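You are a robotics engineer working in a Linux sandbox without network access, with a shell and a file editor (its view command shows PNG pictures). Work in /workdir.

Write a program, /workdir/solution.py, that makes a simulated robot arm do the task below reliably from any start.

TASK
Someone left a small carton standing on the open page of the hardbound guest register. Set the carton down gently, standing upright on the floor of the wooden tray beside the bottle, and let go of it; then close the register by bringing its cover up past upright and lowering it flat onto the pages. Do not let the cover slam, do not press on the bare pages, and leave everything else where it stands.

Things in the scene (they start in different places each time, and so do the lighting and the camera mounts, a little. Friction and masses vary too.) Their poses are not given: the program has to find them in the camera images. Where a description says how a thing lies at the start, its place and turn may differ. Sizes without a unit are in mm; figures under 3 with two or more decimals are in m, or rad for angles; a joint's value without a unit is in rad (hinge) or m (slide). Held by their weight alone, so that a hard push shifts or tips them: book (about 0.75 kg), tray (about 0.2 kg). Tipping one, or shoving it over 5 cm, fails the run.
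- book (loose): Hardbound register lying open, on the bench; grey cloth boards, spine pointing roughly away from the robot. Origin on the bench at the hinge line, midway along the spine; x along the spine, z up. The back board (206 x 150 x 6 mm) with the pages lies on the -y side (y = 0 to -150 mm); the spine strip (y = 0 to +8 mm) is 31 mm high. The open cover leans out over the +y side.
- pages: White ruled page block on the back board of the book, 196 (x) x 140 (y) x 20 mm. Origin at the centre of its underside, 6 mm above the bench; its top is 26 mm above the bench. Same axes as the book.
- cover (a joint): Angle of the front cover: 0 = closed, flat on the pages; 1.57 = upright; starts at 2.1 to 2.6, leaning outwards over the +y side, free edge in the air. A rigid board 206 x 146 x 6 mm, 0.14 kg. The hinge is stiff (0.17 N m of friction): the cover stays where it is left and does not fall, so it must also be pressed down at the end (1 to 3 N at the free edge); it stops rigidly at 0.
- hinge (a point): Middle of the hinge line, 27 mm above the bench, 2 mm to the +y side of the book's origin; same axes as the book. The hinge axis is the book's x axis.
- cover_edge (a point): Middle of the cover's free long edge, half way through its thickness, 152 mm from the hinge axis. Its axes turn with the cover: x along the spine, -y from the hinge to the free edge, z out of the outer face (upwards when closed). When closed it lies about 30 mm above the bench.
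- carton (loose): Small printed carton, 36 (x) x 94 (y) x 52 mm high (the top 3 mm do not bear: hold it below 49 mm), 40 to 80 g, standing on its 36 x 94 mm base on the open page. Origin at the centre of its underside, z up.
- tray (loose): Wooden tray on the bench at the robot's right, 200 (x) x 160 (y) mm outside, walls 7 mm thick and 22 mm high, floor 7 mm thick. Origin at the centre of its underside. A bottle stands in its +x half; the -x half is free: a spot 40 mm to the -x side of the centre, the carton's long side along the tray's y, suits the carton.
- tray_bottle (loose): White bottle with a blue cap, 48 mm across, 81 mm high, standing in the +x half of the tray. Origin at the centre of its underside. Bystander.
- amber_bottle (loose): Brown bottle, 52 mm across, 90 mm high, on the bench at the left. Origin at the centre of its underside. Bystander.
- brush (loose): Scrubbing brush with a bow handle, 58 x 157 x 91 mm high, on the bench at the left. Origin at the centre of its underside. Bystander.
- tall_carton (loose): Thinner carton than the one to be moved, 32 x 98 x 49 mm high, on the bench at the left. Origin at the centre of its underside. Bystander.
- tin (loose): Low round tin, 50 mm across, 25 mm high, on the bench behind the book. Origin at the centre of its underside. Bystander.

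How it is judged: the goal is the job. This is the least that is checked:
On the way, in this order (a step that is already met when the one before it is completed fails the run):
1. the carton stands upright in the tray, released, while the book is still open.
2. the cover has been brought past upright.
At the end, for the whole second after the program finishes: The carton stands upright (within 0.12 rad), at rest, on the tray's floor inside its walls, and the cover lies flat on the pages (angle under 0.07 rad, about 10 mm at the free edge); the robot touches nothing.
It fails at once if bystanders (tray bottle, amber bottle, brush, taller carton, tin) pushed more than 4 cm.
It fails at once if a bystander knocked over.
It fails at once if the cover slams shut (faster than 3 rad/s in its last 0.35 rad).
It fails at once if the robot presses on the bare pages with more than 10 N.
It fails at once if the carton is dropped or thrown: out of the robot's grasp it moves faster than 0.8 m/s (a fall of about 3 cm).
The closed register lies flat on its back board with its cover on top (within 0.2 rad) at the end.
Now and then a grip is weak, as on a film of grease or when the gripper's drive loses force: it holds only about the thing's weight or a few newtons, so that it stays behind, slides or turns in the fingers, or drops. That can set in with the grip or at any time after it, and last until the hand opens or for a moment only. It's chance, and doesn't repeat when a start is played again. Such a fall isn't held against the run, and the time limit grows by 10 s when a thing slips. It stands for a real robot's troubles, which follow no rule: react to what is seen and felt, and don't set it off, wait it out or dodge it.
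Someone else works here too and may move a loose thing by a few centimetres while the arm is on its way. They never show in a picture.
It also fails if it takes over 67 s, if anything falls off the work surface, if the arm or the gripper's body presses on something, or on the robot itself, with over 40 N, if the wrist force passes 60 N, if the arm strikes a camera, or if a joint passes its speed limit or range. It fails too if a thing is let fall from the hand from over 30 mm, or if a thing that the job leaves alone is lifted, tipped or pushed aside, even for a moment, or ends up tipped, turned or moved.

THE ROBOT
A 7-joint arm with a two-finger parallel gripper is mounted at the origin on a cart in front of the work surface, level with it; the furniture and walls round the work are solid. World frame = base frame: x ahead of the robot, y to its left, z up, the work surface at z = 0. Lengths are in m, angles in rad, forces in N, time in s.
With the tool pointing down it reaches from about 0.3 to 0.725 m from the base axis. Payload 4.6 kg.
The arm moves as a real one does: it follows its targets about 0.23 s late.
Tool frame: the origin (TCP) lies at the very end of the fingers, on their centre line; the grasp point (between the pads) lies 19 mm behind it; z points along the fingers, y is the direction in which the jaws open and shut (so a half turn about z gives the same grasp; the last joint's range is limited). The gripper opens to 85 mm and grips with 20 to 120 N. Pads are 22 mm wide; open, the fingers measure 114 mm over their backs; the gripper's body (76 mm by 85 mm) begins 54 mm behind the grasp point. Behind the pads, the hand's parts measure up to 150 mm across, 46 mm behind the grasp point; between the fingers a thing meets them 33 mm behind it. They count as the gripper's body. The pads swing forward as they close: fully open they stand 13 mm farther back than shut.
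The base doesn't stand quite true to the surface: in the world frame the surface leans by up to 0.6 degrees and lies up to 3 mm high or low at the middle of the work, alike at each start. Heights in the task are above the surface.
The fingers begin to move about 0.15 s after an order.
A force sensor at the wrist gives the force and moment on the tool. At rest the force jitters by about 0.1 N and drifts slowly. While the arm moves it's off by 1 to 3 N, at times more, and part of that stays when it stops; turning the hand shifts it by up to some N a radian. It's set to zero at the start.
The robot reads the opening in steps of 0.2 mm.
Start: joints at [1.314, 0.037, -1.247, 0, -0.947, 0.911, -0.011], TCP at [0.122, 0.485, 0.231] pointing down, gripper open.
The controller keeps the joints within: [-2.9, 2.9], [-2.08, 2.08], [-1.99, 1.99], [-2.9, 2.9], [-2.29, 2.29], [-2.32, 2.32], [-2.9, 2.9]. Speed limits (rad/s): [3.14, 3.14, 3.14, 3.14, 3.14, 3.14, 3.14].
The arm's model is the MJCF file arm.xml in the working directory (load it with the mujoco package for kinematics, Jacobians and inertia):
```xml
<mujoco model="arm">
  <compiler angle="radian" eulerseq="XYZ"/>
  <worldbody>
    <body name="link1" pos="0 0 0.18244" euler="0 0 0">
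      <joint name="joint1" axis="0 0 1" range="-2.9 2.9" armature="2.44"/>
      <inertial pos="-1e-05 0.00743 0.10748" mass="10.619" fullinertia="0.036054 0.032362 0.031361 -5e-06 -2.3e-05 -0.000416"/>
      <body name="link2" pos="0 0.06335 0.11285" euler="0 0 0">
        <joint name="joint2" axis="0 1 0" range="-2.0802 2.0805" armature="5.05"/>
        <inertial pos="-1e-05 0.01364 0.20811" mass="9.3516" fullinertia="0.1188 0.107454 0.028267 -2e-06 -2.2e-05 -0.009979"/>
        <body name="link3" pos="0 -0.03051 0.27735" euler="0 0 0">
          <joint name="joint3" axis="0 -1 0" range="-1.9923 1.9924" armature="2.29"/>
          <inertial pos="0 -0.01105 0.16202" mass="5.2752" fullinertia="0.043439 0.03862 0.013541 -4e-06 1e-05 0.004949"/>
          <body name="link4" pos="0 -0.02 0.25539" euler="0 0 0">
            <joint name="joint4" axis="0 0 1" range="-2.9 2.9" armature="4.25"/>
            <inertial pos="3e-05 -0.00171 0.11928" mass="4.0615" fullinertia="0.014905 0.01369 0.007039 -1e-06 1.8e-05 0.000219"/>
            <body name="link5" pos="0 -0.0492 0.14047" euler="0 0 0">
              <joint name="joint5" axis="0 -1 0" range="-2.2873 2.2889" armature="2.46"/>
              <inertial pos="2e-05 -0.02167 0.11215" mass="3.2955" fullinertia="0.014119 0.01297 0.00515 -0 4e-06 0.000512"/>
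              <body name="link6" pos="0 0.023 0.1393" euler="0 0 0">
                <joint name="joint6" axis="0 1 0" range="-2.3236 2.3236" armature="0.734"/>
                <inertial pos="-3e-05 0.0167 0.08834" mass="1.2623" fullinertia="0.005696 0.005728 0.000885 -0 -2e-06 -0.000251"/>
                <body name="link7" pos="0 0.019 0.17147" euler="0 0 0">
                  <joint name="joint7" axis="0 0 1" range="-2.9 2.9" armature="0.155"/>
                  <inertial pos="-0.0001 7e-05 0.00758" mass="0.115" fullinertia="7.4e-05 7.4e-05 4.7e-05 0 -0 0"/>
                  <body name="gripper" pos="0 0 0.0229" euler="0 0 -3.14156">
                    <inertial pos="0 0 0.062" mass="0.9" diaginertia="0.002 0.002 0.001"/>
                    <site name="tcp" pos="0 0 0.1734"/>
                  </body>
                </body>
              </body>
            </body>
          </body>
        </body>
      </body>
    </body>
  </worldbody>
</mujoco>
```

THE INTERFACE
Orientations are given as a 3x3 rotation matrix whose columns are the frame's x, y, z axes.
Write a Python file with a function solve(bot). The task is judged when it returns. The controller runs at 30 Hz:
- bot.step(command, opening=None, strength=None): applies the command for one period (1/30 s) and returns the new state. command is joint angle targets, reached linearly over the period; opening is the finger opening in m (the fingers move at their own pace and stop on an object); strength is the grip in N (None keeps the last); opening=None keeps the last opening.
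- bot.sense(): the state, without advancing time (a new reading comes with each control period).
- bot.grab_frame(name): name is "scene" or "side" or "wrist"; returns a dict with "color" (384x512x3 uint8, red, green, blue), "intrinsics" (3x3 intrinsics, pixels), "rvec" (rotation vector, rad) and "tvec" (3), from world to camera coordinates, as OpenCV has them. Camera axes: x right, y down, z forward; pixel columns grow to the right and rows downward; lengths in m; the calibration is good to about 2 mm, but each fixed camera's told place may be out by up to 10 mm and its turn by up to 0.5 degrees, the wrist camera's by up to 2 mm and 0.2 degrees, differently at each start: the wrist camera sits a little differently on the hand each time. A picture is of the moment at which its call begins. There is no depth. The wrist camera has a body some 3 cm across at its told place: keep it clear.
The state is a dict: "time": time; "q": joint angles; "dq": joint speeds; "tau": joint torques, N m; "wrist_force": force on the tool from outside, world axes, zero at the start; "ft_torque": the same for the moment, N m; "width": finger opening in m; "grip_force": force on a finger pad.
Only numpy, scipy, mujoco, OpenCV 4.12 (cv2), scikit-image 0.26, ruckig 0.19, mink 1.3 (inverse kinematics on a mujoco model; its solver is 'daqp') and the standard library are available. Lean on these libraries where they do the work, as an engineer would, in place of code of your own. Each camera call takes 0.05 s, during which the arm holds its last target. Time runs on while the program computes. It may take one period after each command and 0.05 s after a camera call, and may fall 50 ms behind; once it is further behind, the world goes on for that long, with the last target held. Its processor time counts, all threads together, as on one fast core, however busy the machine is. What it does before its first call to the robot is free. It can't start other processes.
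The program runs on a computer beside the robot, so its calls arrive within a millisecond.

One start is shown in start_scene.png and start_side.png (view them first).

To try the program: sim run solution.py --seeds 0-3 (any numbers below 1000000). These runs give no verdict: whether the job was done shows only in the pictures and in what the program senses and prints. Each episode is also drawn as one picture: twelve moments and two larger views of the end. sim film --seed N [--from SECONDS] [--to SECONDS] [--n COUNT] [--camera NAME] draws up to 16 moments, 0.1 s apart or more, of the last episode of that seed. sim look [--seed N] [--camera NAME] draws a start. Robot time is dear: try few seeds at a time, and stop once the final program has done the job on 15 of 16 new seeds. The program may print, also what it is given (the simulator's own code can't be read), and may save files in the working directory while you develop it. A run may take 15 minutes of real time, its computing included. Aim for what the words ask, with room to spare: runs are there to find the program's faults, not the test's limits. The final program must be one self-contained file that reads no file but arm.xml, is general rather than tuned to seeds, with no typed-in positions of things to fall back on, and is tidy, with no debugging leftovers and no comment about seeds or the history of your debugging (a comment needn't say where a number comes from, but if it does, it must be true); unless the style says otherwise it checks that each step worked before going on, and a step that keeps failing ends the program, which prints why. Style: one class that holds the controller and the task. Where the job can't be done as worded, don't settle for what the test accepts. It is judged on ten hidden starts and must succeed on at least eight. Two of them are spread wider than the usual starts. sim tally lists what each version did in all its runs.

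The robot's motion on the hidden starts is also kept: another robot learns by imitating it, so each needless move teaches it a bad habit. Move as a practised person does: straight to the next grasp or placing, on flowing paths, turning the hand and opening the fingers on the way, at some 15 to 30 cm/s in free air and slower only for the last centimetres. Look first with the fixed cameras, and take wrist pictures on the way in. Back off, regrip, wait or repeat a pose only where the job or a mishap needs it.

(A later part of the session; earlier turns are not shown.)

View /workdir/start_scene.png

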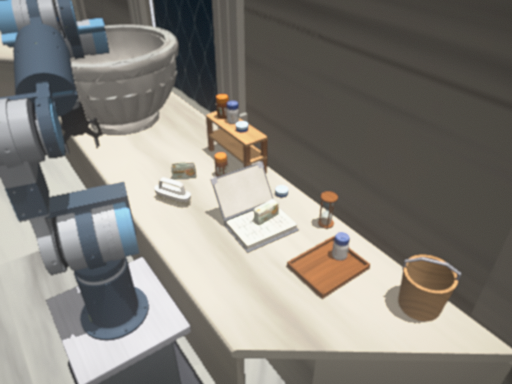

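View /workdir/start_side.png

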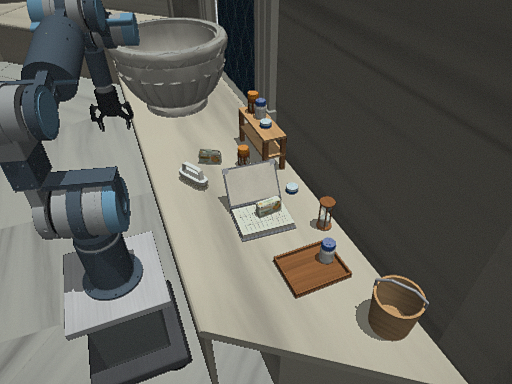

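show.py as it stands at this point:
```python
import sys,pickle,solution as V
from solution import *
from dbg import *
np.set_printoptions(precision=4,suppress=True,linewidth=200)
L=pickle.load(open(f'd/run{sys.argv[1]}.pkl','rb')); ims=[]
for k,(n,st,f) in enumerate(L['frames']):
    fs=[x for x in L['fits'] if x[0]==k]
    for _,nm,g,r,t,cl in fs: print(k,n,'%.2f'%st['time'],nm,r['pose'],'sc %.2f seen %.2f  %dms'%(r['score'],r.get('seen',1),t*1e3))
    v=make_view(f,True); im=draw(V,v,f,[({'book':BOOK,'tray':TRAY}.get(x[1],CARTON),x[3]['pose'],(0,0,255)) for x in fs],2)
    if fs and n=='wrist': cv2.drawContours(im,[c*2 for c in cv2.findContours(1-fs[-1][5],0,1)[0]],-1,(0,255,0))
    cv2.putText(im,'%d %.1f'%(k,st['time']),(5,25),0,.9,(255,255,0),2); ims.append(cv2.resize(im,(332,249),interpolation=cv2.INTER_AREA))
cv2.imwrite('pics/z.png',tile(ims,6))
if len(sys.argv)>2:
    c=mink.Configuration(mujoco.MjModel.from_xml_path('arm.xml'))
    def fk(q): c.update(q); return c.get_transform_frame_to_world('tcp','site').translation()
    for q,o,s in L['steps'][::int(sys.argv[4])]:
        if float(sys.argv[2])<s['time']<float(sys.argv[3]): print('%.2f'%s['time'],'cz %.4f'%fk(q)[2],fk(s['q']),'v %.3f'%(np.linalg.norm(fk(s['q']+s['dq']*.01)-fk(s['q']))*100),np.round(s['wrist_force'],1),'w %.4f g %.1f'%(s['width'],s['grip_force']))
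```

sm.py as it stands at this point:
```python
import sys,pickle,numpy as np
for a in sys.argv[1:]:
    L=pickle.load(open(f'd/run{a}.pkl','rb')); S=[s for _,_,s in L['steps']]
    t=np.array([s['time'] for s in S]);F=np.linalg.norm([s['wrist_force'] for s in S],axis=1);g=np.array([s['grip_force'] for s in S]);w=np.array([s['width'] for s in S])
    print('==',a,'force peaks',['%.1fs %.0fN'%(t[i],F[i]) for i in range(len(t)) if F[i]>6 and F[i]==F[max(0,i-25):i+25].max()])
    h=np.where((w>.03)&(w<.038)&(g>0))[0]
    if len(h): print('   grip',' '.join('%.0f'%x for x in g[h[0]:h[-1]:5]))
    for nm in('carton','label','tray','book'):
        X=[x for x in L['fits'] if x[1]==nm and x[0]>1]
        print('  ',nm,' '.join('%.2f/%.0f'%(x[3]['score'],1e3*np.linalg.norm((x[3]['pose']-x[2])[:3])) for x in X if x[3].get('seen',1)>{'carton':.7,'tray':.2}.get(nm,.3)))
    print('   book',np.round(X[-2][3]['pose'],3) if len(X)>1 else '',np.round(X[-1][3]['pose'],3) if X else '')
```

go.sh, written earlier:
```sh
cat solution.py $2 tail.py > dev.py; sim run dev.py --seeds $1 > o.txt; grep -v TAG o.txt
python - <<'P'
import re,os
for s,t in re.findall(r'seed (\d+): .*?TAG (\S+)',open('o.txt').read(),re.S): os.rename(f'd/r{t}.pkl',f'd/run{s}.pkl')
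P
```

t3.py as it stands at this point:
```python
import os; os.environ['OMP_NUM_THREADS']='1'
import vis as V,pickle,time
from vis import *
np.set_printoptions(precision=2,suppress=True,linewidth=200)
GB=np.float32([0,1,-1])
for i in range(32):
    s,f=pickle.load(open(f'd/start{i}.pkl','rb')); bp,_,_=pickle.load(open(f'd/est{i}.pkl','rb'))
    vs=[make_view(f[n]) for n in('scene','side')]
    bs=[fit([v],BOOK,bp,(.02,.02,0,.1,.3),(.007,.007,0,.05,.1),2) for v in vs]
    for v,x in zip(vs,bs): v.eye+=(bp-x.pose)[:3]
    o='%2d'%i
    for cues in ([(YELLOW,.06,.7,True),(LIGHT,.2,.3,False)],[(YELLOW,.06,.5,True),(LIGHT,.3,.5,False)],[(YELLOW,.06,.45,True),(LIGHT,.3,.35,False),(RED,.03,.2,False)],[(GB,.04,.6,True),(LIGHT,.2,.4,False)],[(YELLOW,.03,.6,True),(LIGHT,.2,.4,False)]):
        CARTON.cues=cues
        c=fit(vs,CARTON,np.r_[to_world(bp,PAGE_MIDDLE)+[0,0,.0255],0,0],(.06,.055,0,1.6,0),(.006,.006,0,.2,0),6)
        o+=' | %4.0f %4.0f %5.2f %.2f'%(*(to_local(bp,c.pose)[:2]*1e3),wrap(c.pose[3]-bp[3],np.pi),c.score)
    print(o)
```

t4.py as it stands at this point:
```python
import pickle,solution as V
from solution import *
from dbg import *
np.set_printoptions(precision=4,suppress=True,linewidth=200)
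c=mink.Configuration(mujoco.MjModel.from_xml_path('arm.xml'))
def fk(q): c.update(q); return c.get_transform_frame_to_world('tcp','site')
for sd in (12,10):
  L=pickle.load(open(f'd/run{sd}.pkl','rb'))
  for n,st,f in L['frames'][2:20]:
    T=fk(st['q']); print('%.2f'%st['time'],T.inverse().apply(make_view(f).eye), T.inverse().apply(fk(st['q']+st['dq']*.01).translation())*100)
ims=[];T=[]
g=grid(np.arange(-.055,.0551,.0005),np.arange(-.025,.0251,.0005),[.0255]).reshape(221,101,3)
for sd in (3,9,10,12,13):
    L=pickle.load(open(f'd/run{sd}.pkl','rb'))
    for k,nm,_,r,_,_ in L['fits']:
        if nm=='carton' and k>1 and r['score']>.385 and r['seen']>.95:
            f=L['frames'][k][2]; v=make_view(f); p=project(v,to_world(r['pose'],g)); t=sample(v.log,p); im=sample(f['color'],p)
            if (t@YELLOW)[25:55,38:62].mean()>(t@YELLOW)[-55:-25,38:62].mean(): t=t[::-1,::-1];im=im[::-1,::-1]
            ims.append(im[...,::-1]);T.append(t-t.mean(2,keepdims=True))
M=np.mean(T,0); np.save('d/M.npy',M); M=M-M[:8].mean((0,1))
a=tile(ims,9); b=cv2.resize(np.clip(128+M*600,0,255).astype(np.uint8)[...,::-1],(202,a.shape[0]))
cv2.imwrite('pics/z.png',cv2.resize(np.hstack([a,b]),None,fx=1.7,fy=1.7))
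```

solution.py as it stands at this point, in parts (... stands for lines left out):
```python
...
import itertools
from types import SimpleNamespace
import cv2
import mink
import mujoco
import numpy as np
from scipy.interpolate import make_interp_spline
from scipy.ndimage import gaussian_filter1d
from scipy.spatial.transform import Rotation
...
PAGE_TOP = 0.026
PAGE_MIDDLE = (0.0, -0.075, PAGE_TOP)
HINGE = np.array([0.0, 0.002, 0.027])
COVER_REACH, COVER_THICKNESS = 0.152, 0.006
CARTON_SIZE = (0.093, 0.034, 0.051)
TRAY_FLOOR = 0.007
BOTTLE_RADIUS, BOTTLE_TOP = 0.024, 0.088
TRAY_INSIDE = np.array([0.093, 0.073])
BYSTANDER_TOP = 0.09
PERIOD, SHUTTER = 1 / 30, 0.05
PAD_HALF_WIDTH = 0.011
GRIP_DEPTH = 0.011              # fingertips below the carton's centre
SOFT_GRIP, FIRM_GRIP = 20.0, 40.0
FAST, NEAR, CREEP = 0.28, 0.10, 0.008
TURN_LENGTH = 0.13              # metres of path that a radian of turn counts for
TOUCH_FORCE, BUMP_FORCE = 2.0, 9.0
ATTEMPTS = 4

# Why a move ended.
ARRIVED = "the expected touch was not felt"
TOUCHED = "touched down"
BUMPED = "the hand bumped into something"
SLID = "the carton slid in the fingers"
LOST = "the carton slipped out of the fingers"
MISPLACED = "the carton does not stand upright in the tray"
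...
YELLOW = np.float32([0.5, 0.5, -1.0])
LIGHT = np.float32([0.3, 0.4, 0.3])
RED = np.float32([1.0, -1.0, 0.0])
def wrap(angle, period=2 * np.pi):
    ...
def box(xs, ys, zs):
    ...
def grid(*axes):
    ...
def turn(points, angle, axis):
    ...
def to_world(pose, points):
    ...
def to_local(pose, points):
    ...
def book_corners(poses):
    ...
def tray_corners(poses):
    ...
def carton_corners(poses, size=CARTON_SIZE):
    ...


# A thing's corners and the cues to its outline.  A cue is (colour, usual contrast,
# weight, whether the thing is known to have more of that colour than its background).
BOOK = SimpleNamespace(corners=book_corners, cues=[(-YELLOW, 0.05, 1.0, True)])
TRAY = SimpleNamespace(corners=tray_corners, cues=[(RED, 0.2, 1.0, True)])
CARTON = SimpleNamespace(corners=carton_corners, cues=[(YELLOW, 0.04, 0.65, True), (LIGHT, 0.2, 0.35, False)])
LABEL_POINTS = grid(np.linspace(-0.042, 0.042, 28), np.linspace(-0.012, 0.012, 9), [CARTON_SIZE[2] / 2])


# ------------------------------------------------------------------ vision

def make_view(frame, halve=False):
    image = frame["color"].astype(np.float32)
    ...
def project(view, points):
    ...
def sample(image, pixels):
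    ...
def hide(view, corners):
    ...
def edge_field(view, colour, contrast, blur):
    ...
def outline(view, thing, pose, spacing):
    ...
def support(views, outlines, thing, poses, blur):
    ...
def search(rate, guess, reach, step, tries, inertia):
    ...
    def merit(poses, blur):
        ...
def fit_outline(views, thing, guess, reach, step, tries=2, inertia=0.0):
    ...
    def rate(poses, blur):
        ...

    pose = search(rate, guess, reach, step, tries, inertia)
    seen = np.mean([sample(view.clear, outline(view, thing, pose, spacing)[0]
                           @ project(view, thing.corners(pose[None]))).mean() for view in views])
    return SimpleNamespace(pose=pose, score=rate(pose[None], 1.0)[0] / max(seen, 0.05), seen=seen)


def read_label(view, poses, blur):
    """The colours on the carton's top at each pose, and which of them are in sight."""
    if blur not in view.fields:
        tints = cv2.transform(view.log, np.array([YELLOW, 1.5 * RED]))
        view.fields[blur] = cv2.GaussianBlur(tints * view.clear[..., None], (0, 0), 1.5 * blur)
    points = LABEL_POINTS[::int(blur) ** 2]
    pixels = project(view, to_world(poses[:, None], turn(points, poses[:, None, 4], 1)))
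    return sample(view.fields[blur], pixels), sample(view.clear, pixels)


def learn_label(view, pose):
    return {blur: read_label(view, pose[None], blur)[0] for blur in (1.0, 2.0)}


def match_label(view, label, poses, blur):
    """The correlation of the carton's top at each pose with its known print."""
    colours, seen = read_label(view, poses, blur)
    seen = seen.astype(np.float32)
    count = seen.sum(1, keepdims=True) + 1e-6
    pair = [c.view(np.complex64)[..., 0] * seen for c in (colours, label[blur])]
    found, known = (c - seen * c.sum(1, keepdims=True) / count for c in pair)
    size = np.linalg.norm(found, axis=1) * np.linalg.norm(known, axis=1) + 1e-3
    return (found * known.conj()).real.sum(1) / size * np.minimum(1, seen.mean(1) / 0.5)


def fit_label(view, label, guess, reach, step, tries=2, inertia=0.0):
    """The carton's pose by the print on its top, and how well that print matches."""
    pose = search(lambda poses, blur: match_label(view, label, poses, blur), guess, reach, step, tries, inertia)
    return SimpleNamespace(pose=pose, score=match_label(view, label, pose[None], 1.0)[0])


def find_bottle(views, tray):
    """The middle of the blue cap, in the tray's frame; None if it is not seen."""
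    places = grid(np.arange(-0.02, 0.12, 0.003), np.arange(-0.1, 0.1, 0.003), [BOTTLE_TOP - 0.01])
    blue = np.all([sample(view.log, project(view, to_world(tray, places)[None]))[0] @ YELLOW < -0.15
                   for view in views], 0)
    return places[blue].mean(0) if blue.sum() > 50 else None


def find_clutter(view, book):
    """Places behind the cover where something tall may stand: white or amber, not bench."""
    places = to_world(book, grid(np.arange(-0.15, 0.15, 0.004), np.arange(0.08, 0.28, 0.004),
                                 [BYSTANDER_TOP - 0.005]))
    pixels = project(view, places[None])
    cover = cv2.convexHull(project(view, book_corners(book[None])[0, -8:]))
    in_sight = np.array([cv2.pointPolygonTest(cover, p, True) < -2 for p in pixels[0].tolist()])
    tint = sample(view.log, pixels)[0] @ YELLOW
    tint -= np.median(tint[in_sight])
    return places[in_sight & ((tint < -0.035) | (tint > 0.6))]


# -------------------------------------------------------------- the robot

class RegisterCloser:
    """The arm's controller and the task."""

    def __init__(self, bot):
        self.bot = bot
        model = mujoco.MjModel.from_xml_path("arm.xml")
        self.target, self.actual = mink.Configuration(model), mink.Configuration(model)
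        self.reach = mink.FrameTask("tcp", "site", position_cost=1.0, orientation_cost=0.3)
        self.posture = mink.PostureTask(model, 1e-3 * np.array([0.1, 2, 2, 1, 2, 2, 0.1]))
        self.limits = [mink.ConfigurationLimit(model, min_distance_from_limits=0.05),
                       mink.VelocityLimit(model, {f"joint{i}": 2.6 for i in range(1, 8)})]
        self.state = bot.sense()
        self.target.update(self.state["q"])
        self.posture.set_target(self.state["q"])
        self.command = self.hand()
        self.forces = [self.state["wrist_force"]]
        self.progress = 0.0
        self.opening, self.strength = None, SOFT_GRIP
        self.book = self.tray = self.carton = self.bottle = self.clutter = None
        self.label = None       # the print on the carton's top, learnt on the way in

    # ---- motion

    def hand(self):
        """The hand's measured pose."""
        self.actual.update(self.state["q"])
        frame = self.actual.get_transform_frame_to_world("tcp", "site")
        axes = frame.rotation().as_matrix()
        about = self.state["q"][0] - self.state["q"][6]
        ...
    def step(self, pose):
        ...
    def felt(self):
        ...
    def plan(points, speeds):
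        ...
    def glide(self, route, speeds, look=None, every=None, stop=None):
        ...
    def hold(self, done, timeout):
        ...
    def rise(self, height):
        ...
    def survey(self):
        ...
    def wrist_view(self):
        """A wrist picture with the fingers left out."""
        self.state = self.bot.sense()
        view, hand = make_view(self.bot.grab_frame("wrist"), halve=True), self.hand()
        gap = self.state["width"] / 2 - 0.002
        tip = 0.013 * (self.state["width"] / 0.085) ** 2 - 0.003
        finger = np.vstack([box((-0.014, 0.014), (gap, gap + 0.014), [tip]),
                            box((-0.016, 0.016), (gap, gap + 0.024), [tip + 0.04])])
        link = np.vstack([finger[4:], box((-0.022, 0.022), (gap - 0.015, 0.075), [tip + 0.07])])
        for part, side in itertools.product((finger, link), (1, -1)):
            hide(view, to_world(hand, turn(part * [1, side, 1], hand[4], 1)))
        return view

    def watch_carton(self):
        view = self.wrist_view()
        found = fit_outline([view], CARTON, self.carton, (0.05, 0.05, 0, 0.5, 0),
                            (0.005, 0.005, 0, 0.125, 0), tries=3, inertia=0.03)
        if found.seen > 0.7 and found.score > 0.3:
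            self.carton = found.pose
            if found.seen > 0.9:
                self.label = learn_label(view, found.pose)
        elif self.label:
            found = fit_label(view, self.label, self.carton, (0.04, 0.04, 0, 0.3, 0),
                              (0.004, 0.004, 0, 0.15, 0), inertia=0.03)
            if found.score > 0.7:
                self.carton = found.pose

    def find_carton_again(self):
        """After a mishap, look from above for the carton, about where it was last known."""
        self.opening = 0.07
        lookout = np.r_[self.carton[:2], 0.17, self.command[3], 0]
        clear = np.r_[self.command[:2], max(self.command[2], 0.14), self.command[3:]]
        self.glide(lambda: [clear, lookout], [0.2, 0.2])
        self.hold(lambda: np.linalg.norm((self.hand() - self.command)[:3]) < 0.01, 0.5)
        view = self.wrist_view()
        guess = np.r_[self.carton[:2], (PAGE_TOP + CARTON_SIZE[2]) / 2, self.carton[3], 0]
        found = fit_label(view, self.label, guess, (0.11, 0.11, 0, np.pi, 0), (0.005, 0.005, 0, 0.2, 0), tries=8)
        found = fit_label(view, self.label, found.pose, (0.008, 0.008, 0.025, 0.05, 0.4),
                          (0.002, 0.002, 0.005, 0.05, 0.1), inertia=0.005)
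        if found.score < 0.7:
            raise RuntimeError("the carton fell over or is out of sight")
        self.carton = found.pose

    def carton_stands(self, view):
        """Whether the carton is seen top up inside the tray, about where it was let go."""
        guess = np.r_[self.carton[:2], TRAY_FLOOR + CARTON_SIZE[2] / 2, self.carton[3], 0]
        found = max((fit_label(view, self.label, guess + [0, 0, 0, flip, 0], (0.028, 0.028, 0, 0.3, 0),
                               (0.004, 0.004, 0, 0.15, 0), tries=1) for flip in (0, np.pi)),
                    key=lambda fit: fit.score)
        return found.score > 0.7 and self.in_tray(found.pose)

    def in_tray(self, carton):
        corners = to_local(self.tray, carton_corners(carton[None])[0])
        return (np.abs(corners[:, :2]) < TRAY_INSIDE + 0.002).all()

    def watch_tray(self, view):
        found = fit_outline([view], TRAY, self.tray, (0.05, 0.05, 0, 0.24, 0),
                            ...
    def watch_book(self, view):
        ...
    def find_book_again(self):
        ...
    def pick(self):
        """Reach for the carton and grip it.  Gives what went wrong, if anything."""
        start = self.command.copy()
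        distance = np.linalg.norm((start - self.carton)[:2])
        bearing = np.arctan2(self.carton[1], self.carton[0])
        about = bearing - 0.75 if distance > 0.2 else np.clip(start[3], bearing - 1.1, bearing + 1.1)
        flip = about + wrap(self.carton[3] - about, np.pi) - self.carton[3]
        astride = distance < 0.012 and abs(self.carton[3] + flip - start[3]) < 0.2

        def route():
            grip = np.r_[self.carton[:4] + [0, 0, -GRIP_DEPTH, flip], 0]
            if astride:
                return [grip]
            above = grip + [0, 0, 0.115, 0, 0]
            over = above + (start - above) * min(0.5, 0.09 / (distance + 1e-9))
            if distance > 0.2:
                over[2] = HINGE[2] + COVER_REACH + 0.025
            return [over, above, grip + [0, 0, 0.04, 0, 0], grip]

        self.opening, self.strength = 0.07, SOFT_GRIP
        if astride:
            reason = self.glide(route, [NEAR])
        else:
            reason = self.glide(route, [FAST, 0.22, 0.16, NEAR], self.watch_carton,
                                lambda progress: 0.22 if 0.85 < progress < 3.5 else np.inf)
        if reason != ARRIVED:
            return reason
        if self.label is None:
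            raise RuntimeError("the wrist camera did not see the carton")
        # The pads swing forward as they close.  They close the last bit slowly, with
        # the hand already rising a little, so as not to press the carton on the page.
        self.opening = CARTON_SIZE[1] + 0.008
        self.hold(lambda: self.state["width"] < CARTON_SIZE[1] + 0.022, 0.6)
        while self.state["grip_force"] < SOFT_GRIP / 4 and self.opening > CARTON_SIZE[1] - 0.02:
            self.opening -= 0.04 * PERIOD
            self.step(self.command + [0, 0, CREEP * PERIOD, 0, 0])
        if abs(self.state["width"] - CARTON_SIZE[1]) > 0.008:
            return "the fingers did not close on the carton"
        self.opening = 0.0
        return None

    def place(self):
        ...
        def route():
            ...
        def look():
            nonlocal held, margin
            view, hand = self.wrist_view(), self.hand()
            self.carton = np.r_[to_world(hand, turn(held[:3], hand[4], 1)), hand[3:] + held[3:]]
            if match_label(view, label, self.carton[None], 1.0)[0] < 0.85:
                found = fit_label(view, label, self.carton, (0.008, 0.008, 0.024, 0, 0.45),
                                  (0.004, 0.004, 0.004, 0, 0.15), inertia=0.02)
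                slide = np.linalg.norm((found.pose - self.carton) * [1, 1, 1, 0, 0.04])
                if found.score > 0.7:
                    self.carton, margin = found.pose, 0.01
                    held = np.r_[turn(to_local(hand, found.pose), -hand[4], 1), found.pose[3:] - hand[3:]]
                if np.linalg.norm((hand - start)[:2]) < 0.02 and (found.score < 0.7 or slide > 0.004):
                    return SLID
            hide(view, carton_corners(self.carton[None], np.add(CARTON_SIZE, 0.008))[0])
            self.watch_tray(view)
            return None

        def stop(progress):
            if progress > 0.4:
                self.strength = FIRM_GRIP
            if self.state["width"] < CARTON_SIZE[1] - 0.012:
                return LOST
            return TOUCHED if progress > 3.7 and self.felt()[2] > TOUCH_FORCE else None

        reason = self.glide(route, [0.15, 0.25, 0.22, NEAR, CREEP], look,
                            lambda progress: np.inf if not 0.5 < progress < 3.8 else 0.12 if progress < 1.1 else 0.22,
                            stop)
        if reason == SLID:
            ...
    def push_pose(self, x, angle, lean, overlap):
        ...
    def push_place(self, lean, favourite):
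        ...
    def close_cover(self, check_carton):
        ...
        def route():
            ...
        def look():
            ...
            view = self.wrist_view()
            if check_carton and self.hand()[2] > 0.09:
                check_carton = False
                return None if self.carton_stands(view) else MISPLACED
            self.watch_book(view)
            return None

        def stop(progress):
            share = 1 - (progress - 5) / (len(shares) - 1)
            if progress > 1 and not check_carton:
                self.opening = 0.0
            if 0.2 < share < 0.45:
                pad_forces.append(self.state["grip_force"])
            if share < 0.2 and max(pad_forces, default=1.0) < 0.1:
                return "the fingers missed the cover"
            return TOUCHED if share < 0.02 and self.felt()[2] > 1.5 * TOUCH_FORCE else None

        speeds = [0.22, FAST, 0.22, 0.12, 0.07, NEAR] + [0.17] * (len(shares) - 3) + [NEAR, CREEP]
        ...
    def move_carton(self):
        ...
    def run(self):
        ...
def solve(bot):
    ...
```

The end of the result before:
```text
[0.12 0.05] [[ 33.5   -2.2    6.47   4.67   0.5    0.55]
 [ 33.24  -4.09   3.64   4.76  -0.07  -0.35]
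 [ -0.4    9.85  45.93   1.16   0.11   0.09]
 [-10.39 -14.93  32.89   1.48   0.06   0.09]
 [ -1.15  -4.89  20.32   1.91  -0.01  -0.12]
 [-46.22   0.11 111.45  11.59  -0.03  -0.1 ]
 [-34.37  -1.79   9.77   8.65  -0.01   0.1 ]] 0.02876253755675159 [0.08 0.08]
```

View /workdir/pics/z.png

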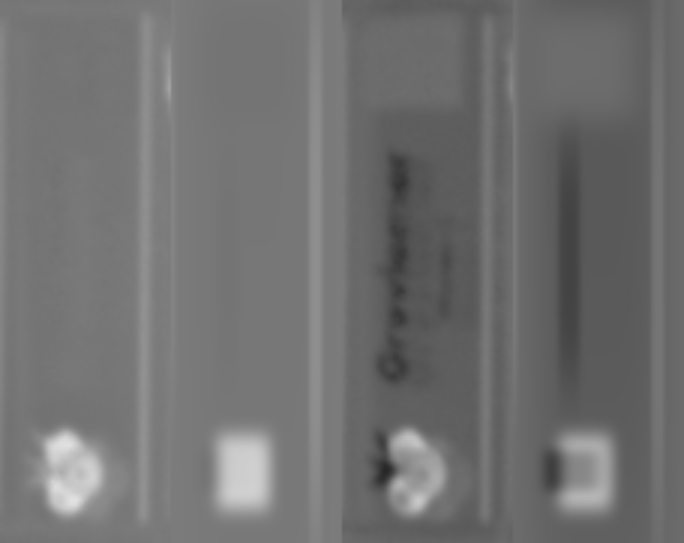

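```bash
cd /workdir; cat > ed.py <<'E'
s=open('solution.py').read()
def cut(a,b,new):
    global s
    i=s.index(a); j=s.index(b,i); s=s[:i]+new+s[j:]
def rep(a,b):
    global s
    assert a in s,a
    s=s.replace(a,b)
def save(): open('solution.py','w').write(s)
E
python - <<'E'
from ed import *
cut("LABEL_POINTS =","\n\n\n# ---",'''
# The print on the carton's top, as patches: middle x, y and half size x, y in mm, yellow, red.
LABEL_PATCHES = np.array([(33.5, -1.5, 6.3, 4.2, 0.50, 0.50),       # fruit
                          (33.5, -7.0, 4.0, 2.2, 0.12, -0.22),      # its leaves
                          (0.0, 10.0, 46.0, 1.2, 0.13, 0.16),       # stripes
                          (0.0, -13.0, 46.0, 1.2, 0.13, 0.16),
                          (-1.0, -4.5, 20.0, 2.3, 0.0, -0.12),      # name
                          (-34.5, -1.5, 8.5, 8.5, -0.02, 0.09)])    # white panel''')
cut("def read_label","def fit_label",'''def draw_label(blur):
    """Points on the carton's top and their colours, at the fine (1) or the coarse (2) scale."""
    places = grid(np.arange(-44, 45), np.arange(-15, 13))
    offsets = (places[:, None] - LABEL_PATCHES[:, :2]) / LABEL_PATCHES[:, 2:4]
    colours = (np.exp(-(offsets ** 4).sum(2)) @ LABEL_PATCHES[:, 4:]).reshape(89, 28, 2)
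    colours = cv2.GaussianBlur(colours.astype(np.float32), (0, 0), 1.5 * blur)
    chosen = np.s_[::3, 1::2] if blur == 1 else np.s_[2::6, 2::6]
    points = places.reshape(89, 28, 2)[chosen].reshape(-1, 2) / 1000
    return np.c_[points, np.full(len(points), CARTON_SIZE[2] / 2)], colours[chosen].reshape(1, -1, 2)


LABEL = {blur: draw_label(blur) for blur in (1.0, 2.0)}


def read_label(view, poses, blur):
    """The colours seen on the carton's top at each pose, and which of them are in sight."""
    if blur not in view.fields:
        pixels_per_mm = view.focal / np.linalg.norm(poses.mean(0)[:3] - view.eye) / 1000
        tints = cv2.transform(view.log, np.array([YELLOW, 1.5 * RED]))
        tints[view.clear == 0] = np.median(tints[::4, ::4], (0, 1))
        view.fields[blur] = cv2.GaussianBlur(tints, (0, 0), 1.2 * blur * pixels_per_mm)
    pixels = project(view, to_world(poses[:, None], turn(LABEL[blur][0], poses[:, None, 4], 1)))
    return sample(view.fields[blur], pixels), sample(view.clear, pixels)


def match_label(view, label, poses, blur):
    """The correlation of the carton's top at each pose with its known print."""
    colours, seen = read_label(view, poses, blur)
    seen = seen.astype(np.float32)
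    count = seen.sum(1, keepdims=True) + 1e-6
    found, known = (np.hstack([seen * np.tanh(8 * (tint - (tint * seen).sum(1, keepdims=True) / count))
                               for tint in (tints[..., 0], tints[..., 1])])
                    for tints in (colours, label[blur][1]))
    energy, expected = (found ** 2).sum(1), (known ** 2).sum(1)
    size = np.sqrt(np.maximum(energy, expected / 3) * expected) + 1e-3
    return (found * known).sum(1) / size * np.minimum(1, seen.mean(1) / 0.55)


''')
rep("(gap - 0.015, 0.075)","(gap, 0.075)")
rep('gap = self.state["width"] / 2 - 0.002','gap = self.state["width"] / 2 - 0.001')
save()
E
cat > t5.py <<'E'
import os; os.environ['OMP_NUM_THREADS']='1'
import pickle,time,sys,solution as V
from solution import *
np.set_printoptions(precision=4,suppress=True,linewidth=200)
class B:
    def sense(s): return s.st
    def grab_frame(s,n): return s.f
def wv(L,k):
    b=B(); _,b.st,b.f=L['frames'][k]; r=RegisterCloser(b); return r.wrist_view(),r.hand()
if __name__=='__main__':
  for sd in (3,8,9,10,11,12,13):
    L=pickle.load(open(f'd/run{sd}.pkl','rb')); g=[x for x in L['fits'] if x[1]=='carton'][0][3]['pose']; print(sd,g)
    for k in range(2,min(11,len(L['frames']))):
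        v,h=wv(L,k); t=time.process_time()
        fs=sorted((fit_label(v,LABEL,g+[0,0,0,fl,0],(.05,.05,0,.45,0),(.005,.005,0,.15,0),tries=2,inertia=.02) for fl in(0,np.pi)),key=lambda f:-f.score)
        print('  ',k,'z %.3f'%h[2],fs[0].pose,'%.2f other %.2f %dms'%(fs[0].score,fs[1].score,1e3*(time.process_time()-t)))
E
python t5.py
```

```text
3 [ 0.506   0.0073  0.0515 -0.1389  0.    ]
   2 z 0.211 [0.4494 0.0507 0.0515 3.4546 0.    ] 0.42 other 0.10 73ms
   3 z 0.208 [ 0.5011  0.0087  0.0515 -0.1209  0.    ] 0.86 other 0.58 67ms
   4 z 0.203 [ 0.5045  0.0086  0.0515 -0.1387  0.    ] 0.92 other 0.53 63ms
   5 z 0.193 [ 0.5042  0.0095  0.0515 -0.1405  0.    ] 0.93 other 0.52 62ms
   6 z 0.175 [ 0.5041  0.0103  0.0515 -0.1371  0.    ] 0.93 other 0.47 62ms
   7 z 0.153 [ 0.5039  0.011   0.0515 -0.1374  0.    ] 0.93 other 0.43 61ms
   8 z 0.122 [ 0.5038  0.0112  0.0515 -0.1412  0.    ] 0.92 other 0.47 61ms
   9 z 0.097 [ 0.5035  0.0111  0.0515 -0.1346  0.    ] 0.92 other 0.45 61ms
   10 z 0.041 [ 0.5032  0.0114  0.0515 -0.1371  0.    ] 0.92 other 0.54 64ms
8 [0.4515 0.1491 0.0515 1.2793 0.    ]
   2 z 0.211 [0.4164 0.2221 0.0515 4.4683 0.    ] 0.33 other 0.23 74ms
   3 z 0.206 [0.4516 0.1988 0.0515 1.4143 0.    ] 0.54 other 0.47 66ms
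   4 z 0.200 [0.4447 0.1589 0.0515 4.4392 0.    ] 0.82 other 0.55 73ms
   5 z 0.196 [0.4451 0.1591 0.0515 4.4342 0.    ] 0.87 other 0.48 65ms
   6 z 0.183 [0.446  0.1587 0.0515 4.4399 0.    ] 0.85 other 0.63 69ms
   7 z 0.159 [0.4469 0.1588 0.0515 4.442  0.    ] 0.85 other 0.57 65ms
   8 z 0.126 [0.4477 0.1591 0.0515 4.4405 0.    ] 0.86 other 0.57 67ms
   9 z 0.091 [0.4483 0.1593 0.0515 4.4479 0.    ] 0.85 other 0.54 70ms
9 [ 0.5089 -0.0413  0.0515  0.5365  0.    ]
   2 z 0.210 [ 0.4649 -0.0455  0.0515  0.692   0.    ] 0.28 other 0.18 74ms
   3 z 0.206 [ 0.5117 -0.0586  0.0515  3.5767  0.    ] 0.89 other 0.59 74ms
   4 z 0.197 [ 0.5115 -0.0576  0.0515  3.5675  0.    ] 0.86 other 0.65 67ms
   5 z 0.180 [ 0.5111 -0.0564  0.0515  3.5625  0.    ] 0.88 other 0.48 67ms
   6 z 0.150 [ 0.5107 -0.0555  0.0515  3.5589  0.    ] 0.86 other 0.57 70ms
   7 z 0.113 [ 0.5099 -0.0552  0.0515  3.5573  0.    ] 0.88 other 0.47 71ms
   8 z 0.081 [ 0.5093 -0.0555  0.0515  3.5547  0.    ] 0.89 other 0.48 68ms
   9 z 0.041 [ 0.5074 -0.0565  0.0515  3.5668  0.    ] 0.84 other 0.54 70ms
   10 z 0.049 [ 0.5015 -0.0592  0.0515  3.5517  0.    ] 0.80 other 0.54 71ms
10 [ 0.4281 -0.0913  0.0515 -0.5919  0.    ]
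   2 z 0.210 [ 0.4073 -0.0499  0.0515 -0.5034  0.    ] 0.41 other 0.19 77ms
   3 z 0.206 [ 0.4194 -0.1075  0.0515 -0.5713  0.    ] 0.91 other 0.55 74ms
   4 z 0.198 [ 0.4194 -0.1065  0.0515 -0.5726  0.    ] 0.91 other 0.54 69ms
   5 z 0.182 [ 0.4198 -0.1052  0.0515 -0.5777  0.    ] 0.92 other 0.61 69ms
   6 z 0.155 [ 0.4202 -0.1044  0.0515 -0.5749  0.    ] 0.93 other 0.54 66ms
   7 z 0.118 [ 0.4201 -0.1041  0.0515 -0.5727  0.    ] 0.92 other 0.54 65ms
   8 z 0.086 [ 0.42   -0.1041  0.0515 -0.574   0.    ] 0.92 other 0.54 67ms
   9 z 0.041 [ 0.4477 -0.069   0.0515 -0.2373  0.    ] 0.70 other 0.36 75ms
   10 z 0.048 [ 0.4442 -0.0653  0.0515 -0.2643  0.    ] 0.73 other 0.36 80ms
11 [ 0.4541  0.0686  0.0515 -0.1046  0.    ]
   2 z 0.211 [ 0.4378  0.0966  0.0515 -0.3179  0.    ] 0.37 other 0.25 74ms
   3 z 0.206 [0.4532 0.0552 0.0515 2.7705 0.    ] 0.94 other 0.49 67ms
   4 z 0.204 [0.4533 0.0557 0.0515 2.7694 0.    ] 0.93 other 0.52 69ms
   5 z 0.196 [0.4532 0.0555 0.0515 2.7679 0.    ] 0.93 other 0.51 66ms
   6 z 0.178 [0.4533 0.0563 0.0515 2.7678 0.    ] 0.93 other 0.36 66ms
   7 z 0.147 [0.453  0.0576 0.0515 2.7722 0.    ] 0.93 other 0.45 65ms
   8 z 0.110 [0.4531 0.0582 0.0515 2.7692 0.    ] 0.90 other 0.60 67ms
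   9 z 0.080 [0.4533 0.058  0.0515 2.7691 0.    ] 0.90 other 0.56 68ms
12 [ 0.4658 -0.0381  0.0515  0.2874  0.    ]
   2 z 0.210 [0.4561 0.0101 0.0515 3.9352 0.    ] 0.61 other 0.30 75ms
   3 z 0.206 [ 0.4686 -0.0472  0.0515  0.1548  0.    ] 0.84 other 0.50 71ms
   4 z 0.197 [ 0.4658 -0.0463  0.0515  0.1494  0.    ] 0.83 other 0.49 67ms
   5 z 0.178 [ 0.4656 -0.0448  0.0515  0.1479  0.    ] 0.88 other 0.53 64ms
   6 z 0.149 [ 0.4656 -0.044   0.0515  0.1431  0.    ] 0.92 other 0.48 66ms
   7 z 0.111 [ 0.4654 -0.0439  0.0515  0.1482  0.    ] 0.92 other 0.51 64ms
   8 z 0.041 [ 0.4644 -0.0435  0.0515  0.1477  0.    ] 0.92 other 0.55 71ms
   9 z 0.049 [ 0.4604 -0.0434  0.0515  0.1417  0.    ] 0.90 other 0.51 72ms
   10 z 0.041 [ 0.4637 -0.0436  0.0515  0.1485  0.    ] 0.92 other 0.56 71ms
13 [0.4151 0.1118 0.0515 0.5895 0.    ]
   2 z 0.212 [0.3975 0.0907 0.0515 0.5073 0.    ] 0.56 other 0.51 76ms
   3 z 0.204 [0.4158 0.1019 0.0515 0.5336 0.    ] 0.92 other 0.54 69ms
   4 z 0.192 [0.4156 0.103  0.0515 0.5343 0.    ] 0.93 other 0.53 61ms
   5 z 0.168 [0.4153 0.104  0.0515 0.5341 0.    ] 0.93 other 0.54 60ms
   6 z 0.135 [0.4148 0.1044 0.0515 0.5344 0.    ] 0.93 other 0.53 62ms
   7 z 0.098 [0.4146 0.1043 0.0515 0.5355 0.    ] 0.92 other 0.52 63ms
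   8 z 0.041 [0.4144 0.1031 0.0515 0.538  0.    ] 0.92 other 0.56 65ms
   9 z 0.049 [0.4108 0.1015 0.0515 0.5311 0.    ] 0.91 other 0.51 64ms
   10 z 0.041 [0.414  0.1027 0.0515 0.5385 0.    ] 0.92 other 0.56 67ms
```

```bash
cd /workdir; python - <<'E'
from ed import *
cut("def fit_label","def find_bottle",'''def learn_label(view, pose):
    """The print exactly as one picture shows it."""
    return {blur: (points, read_label(view, pose[None], blur)[0]) for blur, (points, _) in LABEL.items()}


def fit_label(view, label, guess, reach, step, tries=2, inertia=0.0, flips=(0,)):
    """The carton's pose by the print on its top, and how well that print matches."""
    def rate(poses, blur):
        return match_label(view, label, poses, blur)

    poses = np.array([search(rate, guess + [0, 0, 0, flip, 0], reach, step, tries, inertia) for flip in flips])
    scores = rate(poses, 1.0)
    return SimpleNamespace(pose=poses[scores.argmax()], score=scores.max())


''')
rep("ATTEMPTS = 4\n","GOOD_MATCH = 0.74               # least correlation with the carton's print\nATTEMPTS = 4\n")
cut("        self.label = None","\n\n    # ---- motion","        self.carton_seen_at = -np.inf")
cut("    def watch_carton","    def find_carton_again",'''    def watch_carton(self):
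        view = self.wrist_view()
        following = self.state["time"] - self.carton_seen_at < 0.6
        found = fit_label(view, LABEL, self.carton, (0.055, 0.055, 0, 0.45, 0), (0.005, 0.005, 0, 0.15, 0),
                          inertia=0.02, flips=(0,) if following else (0, np.pi))
        self.carton_seen_at = -np.inf
        if found.score > GOOD_MATCH:
            self.carton, self.carton_seen_at = found.pose, self.state["time"]

''')
cut("        found = max((fit_label","    def in_tray",'''        found = fit_label(view, LABEL, guess, (0.03, 0.03, 0, 0.3, 0), (0.005, 0.005, 0, 0.15, 0), flips=(0, np.pi))
        return found.score > GOOD_MATCH and self.in_tray(found.pose)

''')
rep("self.label,","LABEL,")
rep("        if found.score < 0.7:\n            raise","        if found.score < GOOD_MATCH:\n            raise")
rep('''        if self.label is None:
            raise RuntimeError("the wrist camera did not see the carton")
''','')
cut("        flip = about","            if astride",'''        yaw = about + wrap(self.carton[3] - about, np.pi)
        astride = distance < 0.012 and abs(yaw - start[3]) < 0.2 and start[2] < self.carton[2] + 0.04

        def route():
            grip = np.r_[self.carton[:3] - [0, 0, GRIP_DEPTH], yaw + wrap(self.carton[3] - yaw, np.pi), 0]
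''')
rep('''        self.opening, self.strength = 0.07, SOFT''','''        def stop(progress):
            if progress > 2.6 and self.carton_seen_at < 0:
                return "the carton is not where it was expected"
            return None

        self.opening, self.strength = 0.07, SOFT''')
rep("0.22 if 0.85 < progress < 3.5 else np.inf)\n","0.22 if 0.9 < progress < 3.5 else np.inf, stop)\n")
cut("            if match_label(view, label, self.carton","            hide(view, carton",'''            match = match_label(view, label, self.carton[None], 1.0)[0]
            if match < 0.95:
                found = fit_label(view, label, self.carton, (0.004, 0.004, 0.028, 0, 0.45),
                                  (0.004, 0.004, 0.004, 0, 0.15), inertia=0.02)
                slide = np.linalg.norm((found.pose - self.carton) * [1, 1, 1, 0, 0.04])
                moved = found.score > max(GOOD_MATCH, match + 0.04) and slide > 0.003
                if moved:
                    self.carton, margin = found.pose, 0.01
                    held = np.r_[turn(to_local(hand, found.pose), -hand[4], 1), found.pose[3:] - hand[3:]]
                if (moved or found.score < GOOD_MATCH) and np.linalg.norm((hand - start)[:2]) < 0.02:
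                    return SLID
''')
save()
E
python show.py 10 | tail -12;  cp pics/z.png pics/z12.png; bash go.sh 8-11; python sm.py 8 9 10 11; sim tally | tail -2
```

View /workdir/pics/z12.png

```text
18 wrist 9.99 label [ 0.5813 -0.2872  0.0325  1.4865  0.    ] sc 0.53 seen 1.00  11ms
19 wrist 11.14 label [ 0.5938 -0.3024  0.0385 -1.252   0.    ] sc 0.90 seen 1.00  310ms
19 wrist 11.14 label [ 0.5949 -0.2992  0.0168 -1.2458  0.0878] sc 0.95 seen 1.00  127ms
20 wrist 11.96 book [ 0.4501 -0.01    0.     -0.4954  2.1415] sc 0.71 seen 0.19  19ms
21 wrist 12.21 book [ 0.4508 -0.0118  0.     -0.4965  2.1402] sc 0.70 seen 0.25  19ms
22 wrist 12.46 book [ 0.4499 -0.0128  0.     -0.4945  2.1416] sc 0.72 seen 0.22  21ms
23 wrist 12.71 book [ 0.4504 -0.0149  0.     -0.4961  2.1444] sc 0.64 seen 0.39  23ms
24 wrist 12.96 book [ 0.4505 -0.0161  0.     -0.4974  2.1497] sc 0.52 seen 0.64  19ms
25 wrist 13.21 book [ 0.4515 -0.0146  0.     -0.4839  2.2834] sc 0.46 seen 0.51  20ms
26 wrist 13.46 book [ 0.4498 -0.0156  0.     -0.4966  2.2994] sc 0.50 seen 0.55  23ms
27 wrist 13.71 book [ 0.4494 -0.0162  0.     -0.4951  2.3057] sc 0.62 seen 0.46  23ms
28 wrist 17.79 book [ 0.4445 -0.0313  0.     -0.5054  0.0216] sc 0.35 seen 0.62  23ms
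seed 8: ran (17.29 s, 0.31 s of it while the program computed)
  peaks (forces smoothed over 0.04 s; joint_speed as a share of its limit): {'wrist_N': 17.38, 'joint_speed': 0.31}
  printed:
    Done: the carton stands in the tray and the register is closed.
seed 9: ran (16.35 s, 0.23 s of it while the program computed)
  peaks (forces smoothed over 0.04 s; joint_speed as a share of its limit): {'wrist_N': 13.25, 'joint_speed': 0.42}
  printed:
    Done: the carton stands in the tray and the register is closed.
seed 10: ran (16.47 s, 0.23 s of it while the program computed)
  peaks (forces smoothed over 0.04 s; joint_speed as a share of its limit): {'wrist_N': 15.61, 'joint_speed': 0.31}
  printed:
    Done: the carton stands in the tray and the register is closed.
seed 11: ran (19.49 s, 0.89 s of it while the program computed)
  peaks (forces smoothed over 0.04 s; joint_speed as a share of its limit): {'wrist_N': 12.08, 'joint_speed': 0.29}
  printed:
    Recovering: the expected touch was not felt
    Done: the carton stands in the tray and the register is closed.
seed 8 drawn, picture: /workdir/pics/film_46_8.png
seed 9 drawn, picture: /workdir/pics/film_46_9.png
seed 10 drawn, picture: /workdir/pics/film_46_10.png
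seed 11 drawn, picture: /workdir/pics/film_46_11.png
4 run
== 8 force peaks ['3.2s 8N', '4.7s 8N', '5.8s 8N', '8.4s 19N', '10.4s 9N', '12.3s 10N', '15.1s 14N']
   grip 3 20 43 43 43 43 43 43 43 43 43 43 43 43 43 43 43 43 43 44
   carton 
   label 0.51/70 0.62/12 0.91/12 0.87/1 0.85/1 0.86/0 0.86/0 0.92/23
   tray 0.54/13 0.57/4 0.56/1 0.33/0
   book 0.68/12 0.65/11 0.59/1 0.57/2 0.52/1 0.68/26
   book [0.37  0.205 0.    0.606 2.133] [0.387 0.184 0.    0.606 0.024]
== 9 force peaks ['8.3s 9N', '14.2s 15N']
   grip 5 20 43 43 43 43 43 43 43 43 43 43 43 43 43 43 43 43 43 44
   carton 
   label 0.49/23 0.86/17 0.87/1 0.87/1 0.87/1 0.88/1 0.84/9
   tray 0.51/18 0.51/2 0.49/4 0.46/1 0.48/1 0.51/1
   book 0.52/11 0.50/2 0.52/1 0.53/1 0.56/0 0.60/33
   book [0.462 0.    0.    0.164 2.104] [ 0.468 -0.032  0.     0.181  0.037]
== 10 force peaks ['8.3s 9N', '14.3s 16N']
   grip 1 20 43 43 43 43 43 43 43 43 43 43 43 43 43 43 43 43 44
   carton 
   label 0.52/24 0.91/18 0.91/1 0.93/1 0.93/1 0.92/0 0.91/10
   tray 0.56/16 0.56/1 0.52/1 0.57/1
   book 0.64/18 0.45/2 0.45/2 0.57/1 0.35/20
   book [ 0.449 -0.016  0.    -0.495  2.305] [ 0.442 -0.035  0.    -0.5    0.019]
== 11 force peaks ['14.8s 7N', '17.3s 13N']
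   grip 3 21 11 11 11 11 11 11 11 11 11 11 11 11 11 11 11 11 11 11 11 11 11 11 11
   carton 
   label 0.62/59 0.93/14 0.93/1 0.93/2 0.93/2 0.92/1 0.90/16 0.91/4 0.91/1
   tray 0.48/9 0.47/1 0.50/2 0.51/2
   book 0.38/4 0.31/3 0.22/3 0.29/4 0.38/2 0.30/11
   book [0.467 0.147 0.    0.115 2.589] [0.471 0.137 0.    0.038 0.026]
version 5, dev.py: 4 runs, on seeds 8-11; peak wrist force 17 N, highest fall 0 mm, largest shift of a thing to be left alone 0 mm
The program as it stands hasn't run.
```

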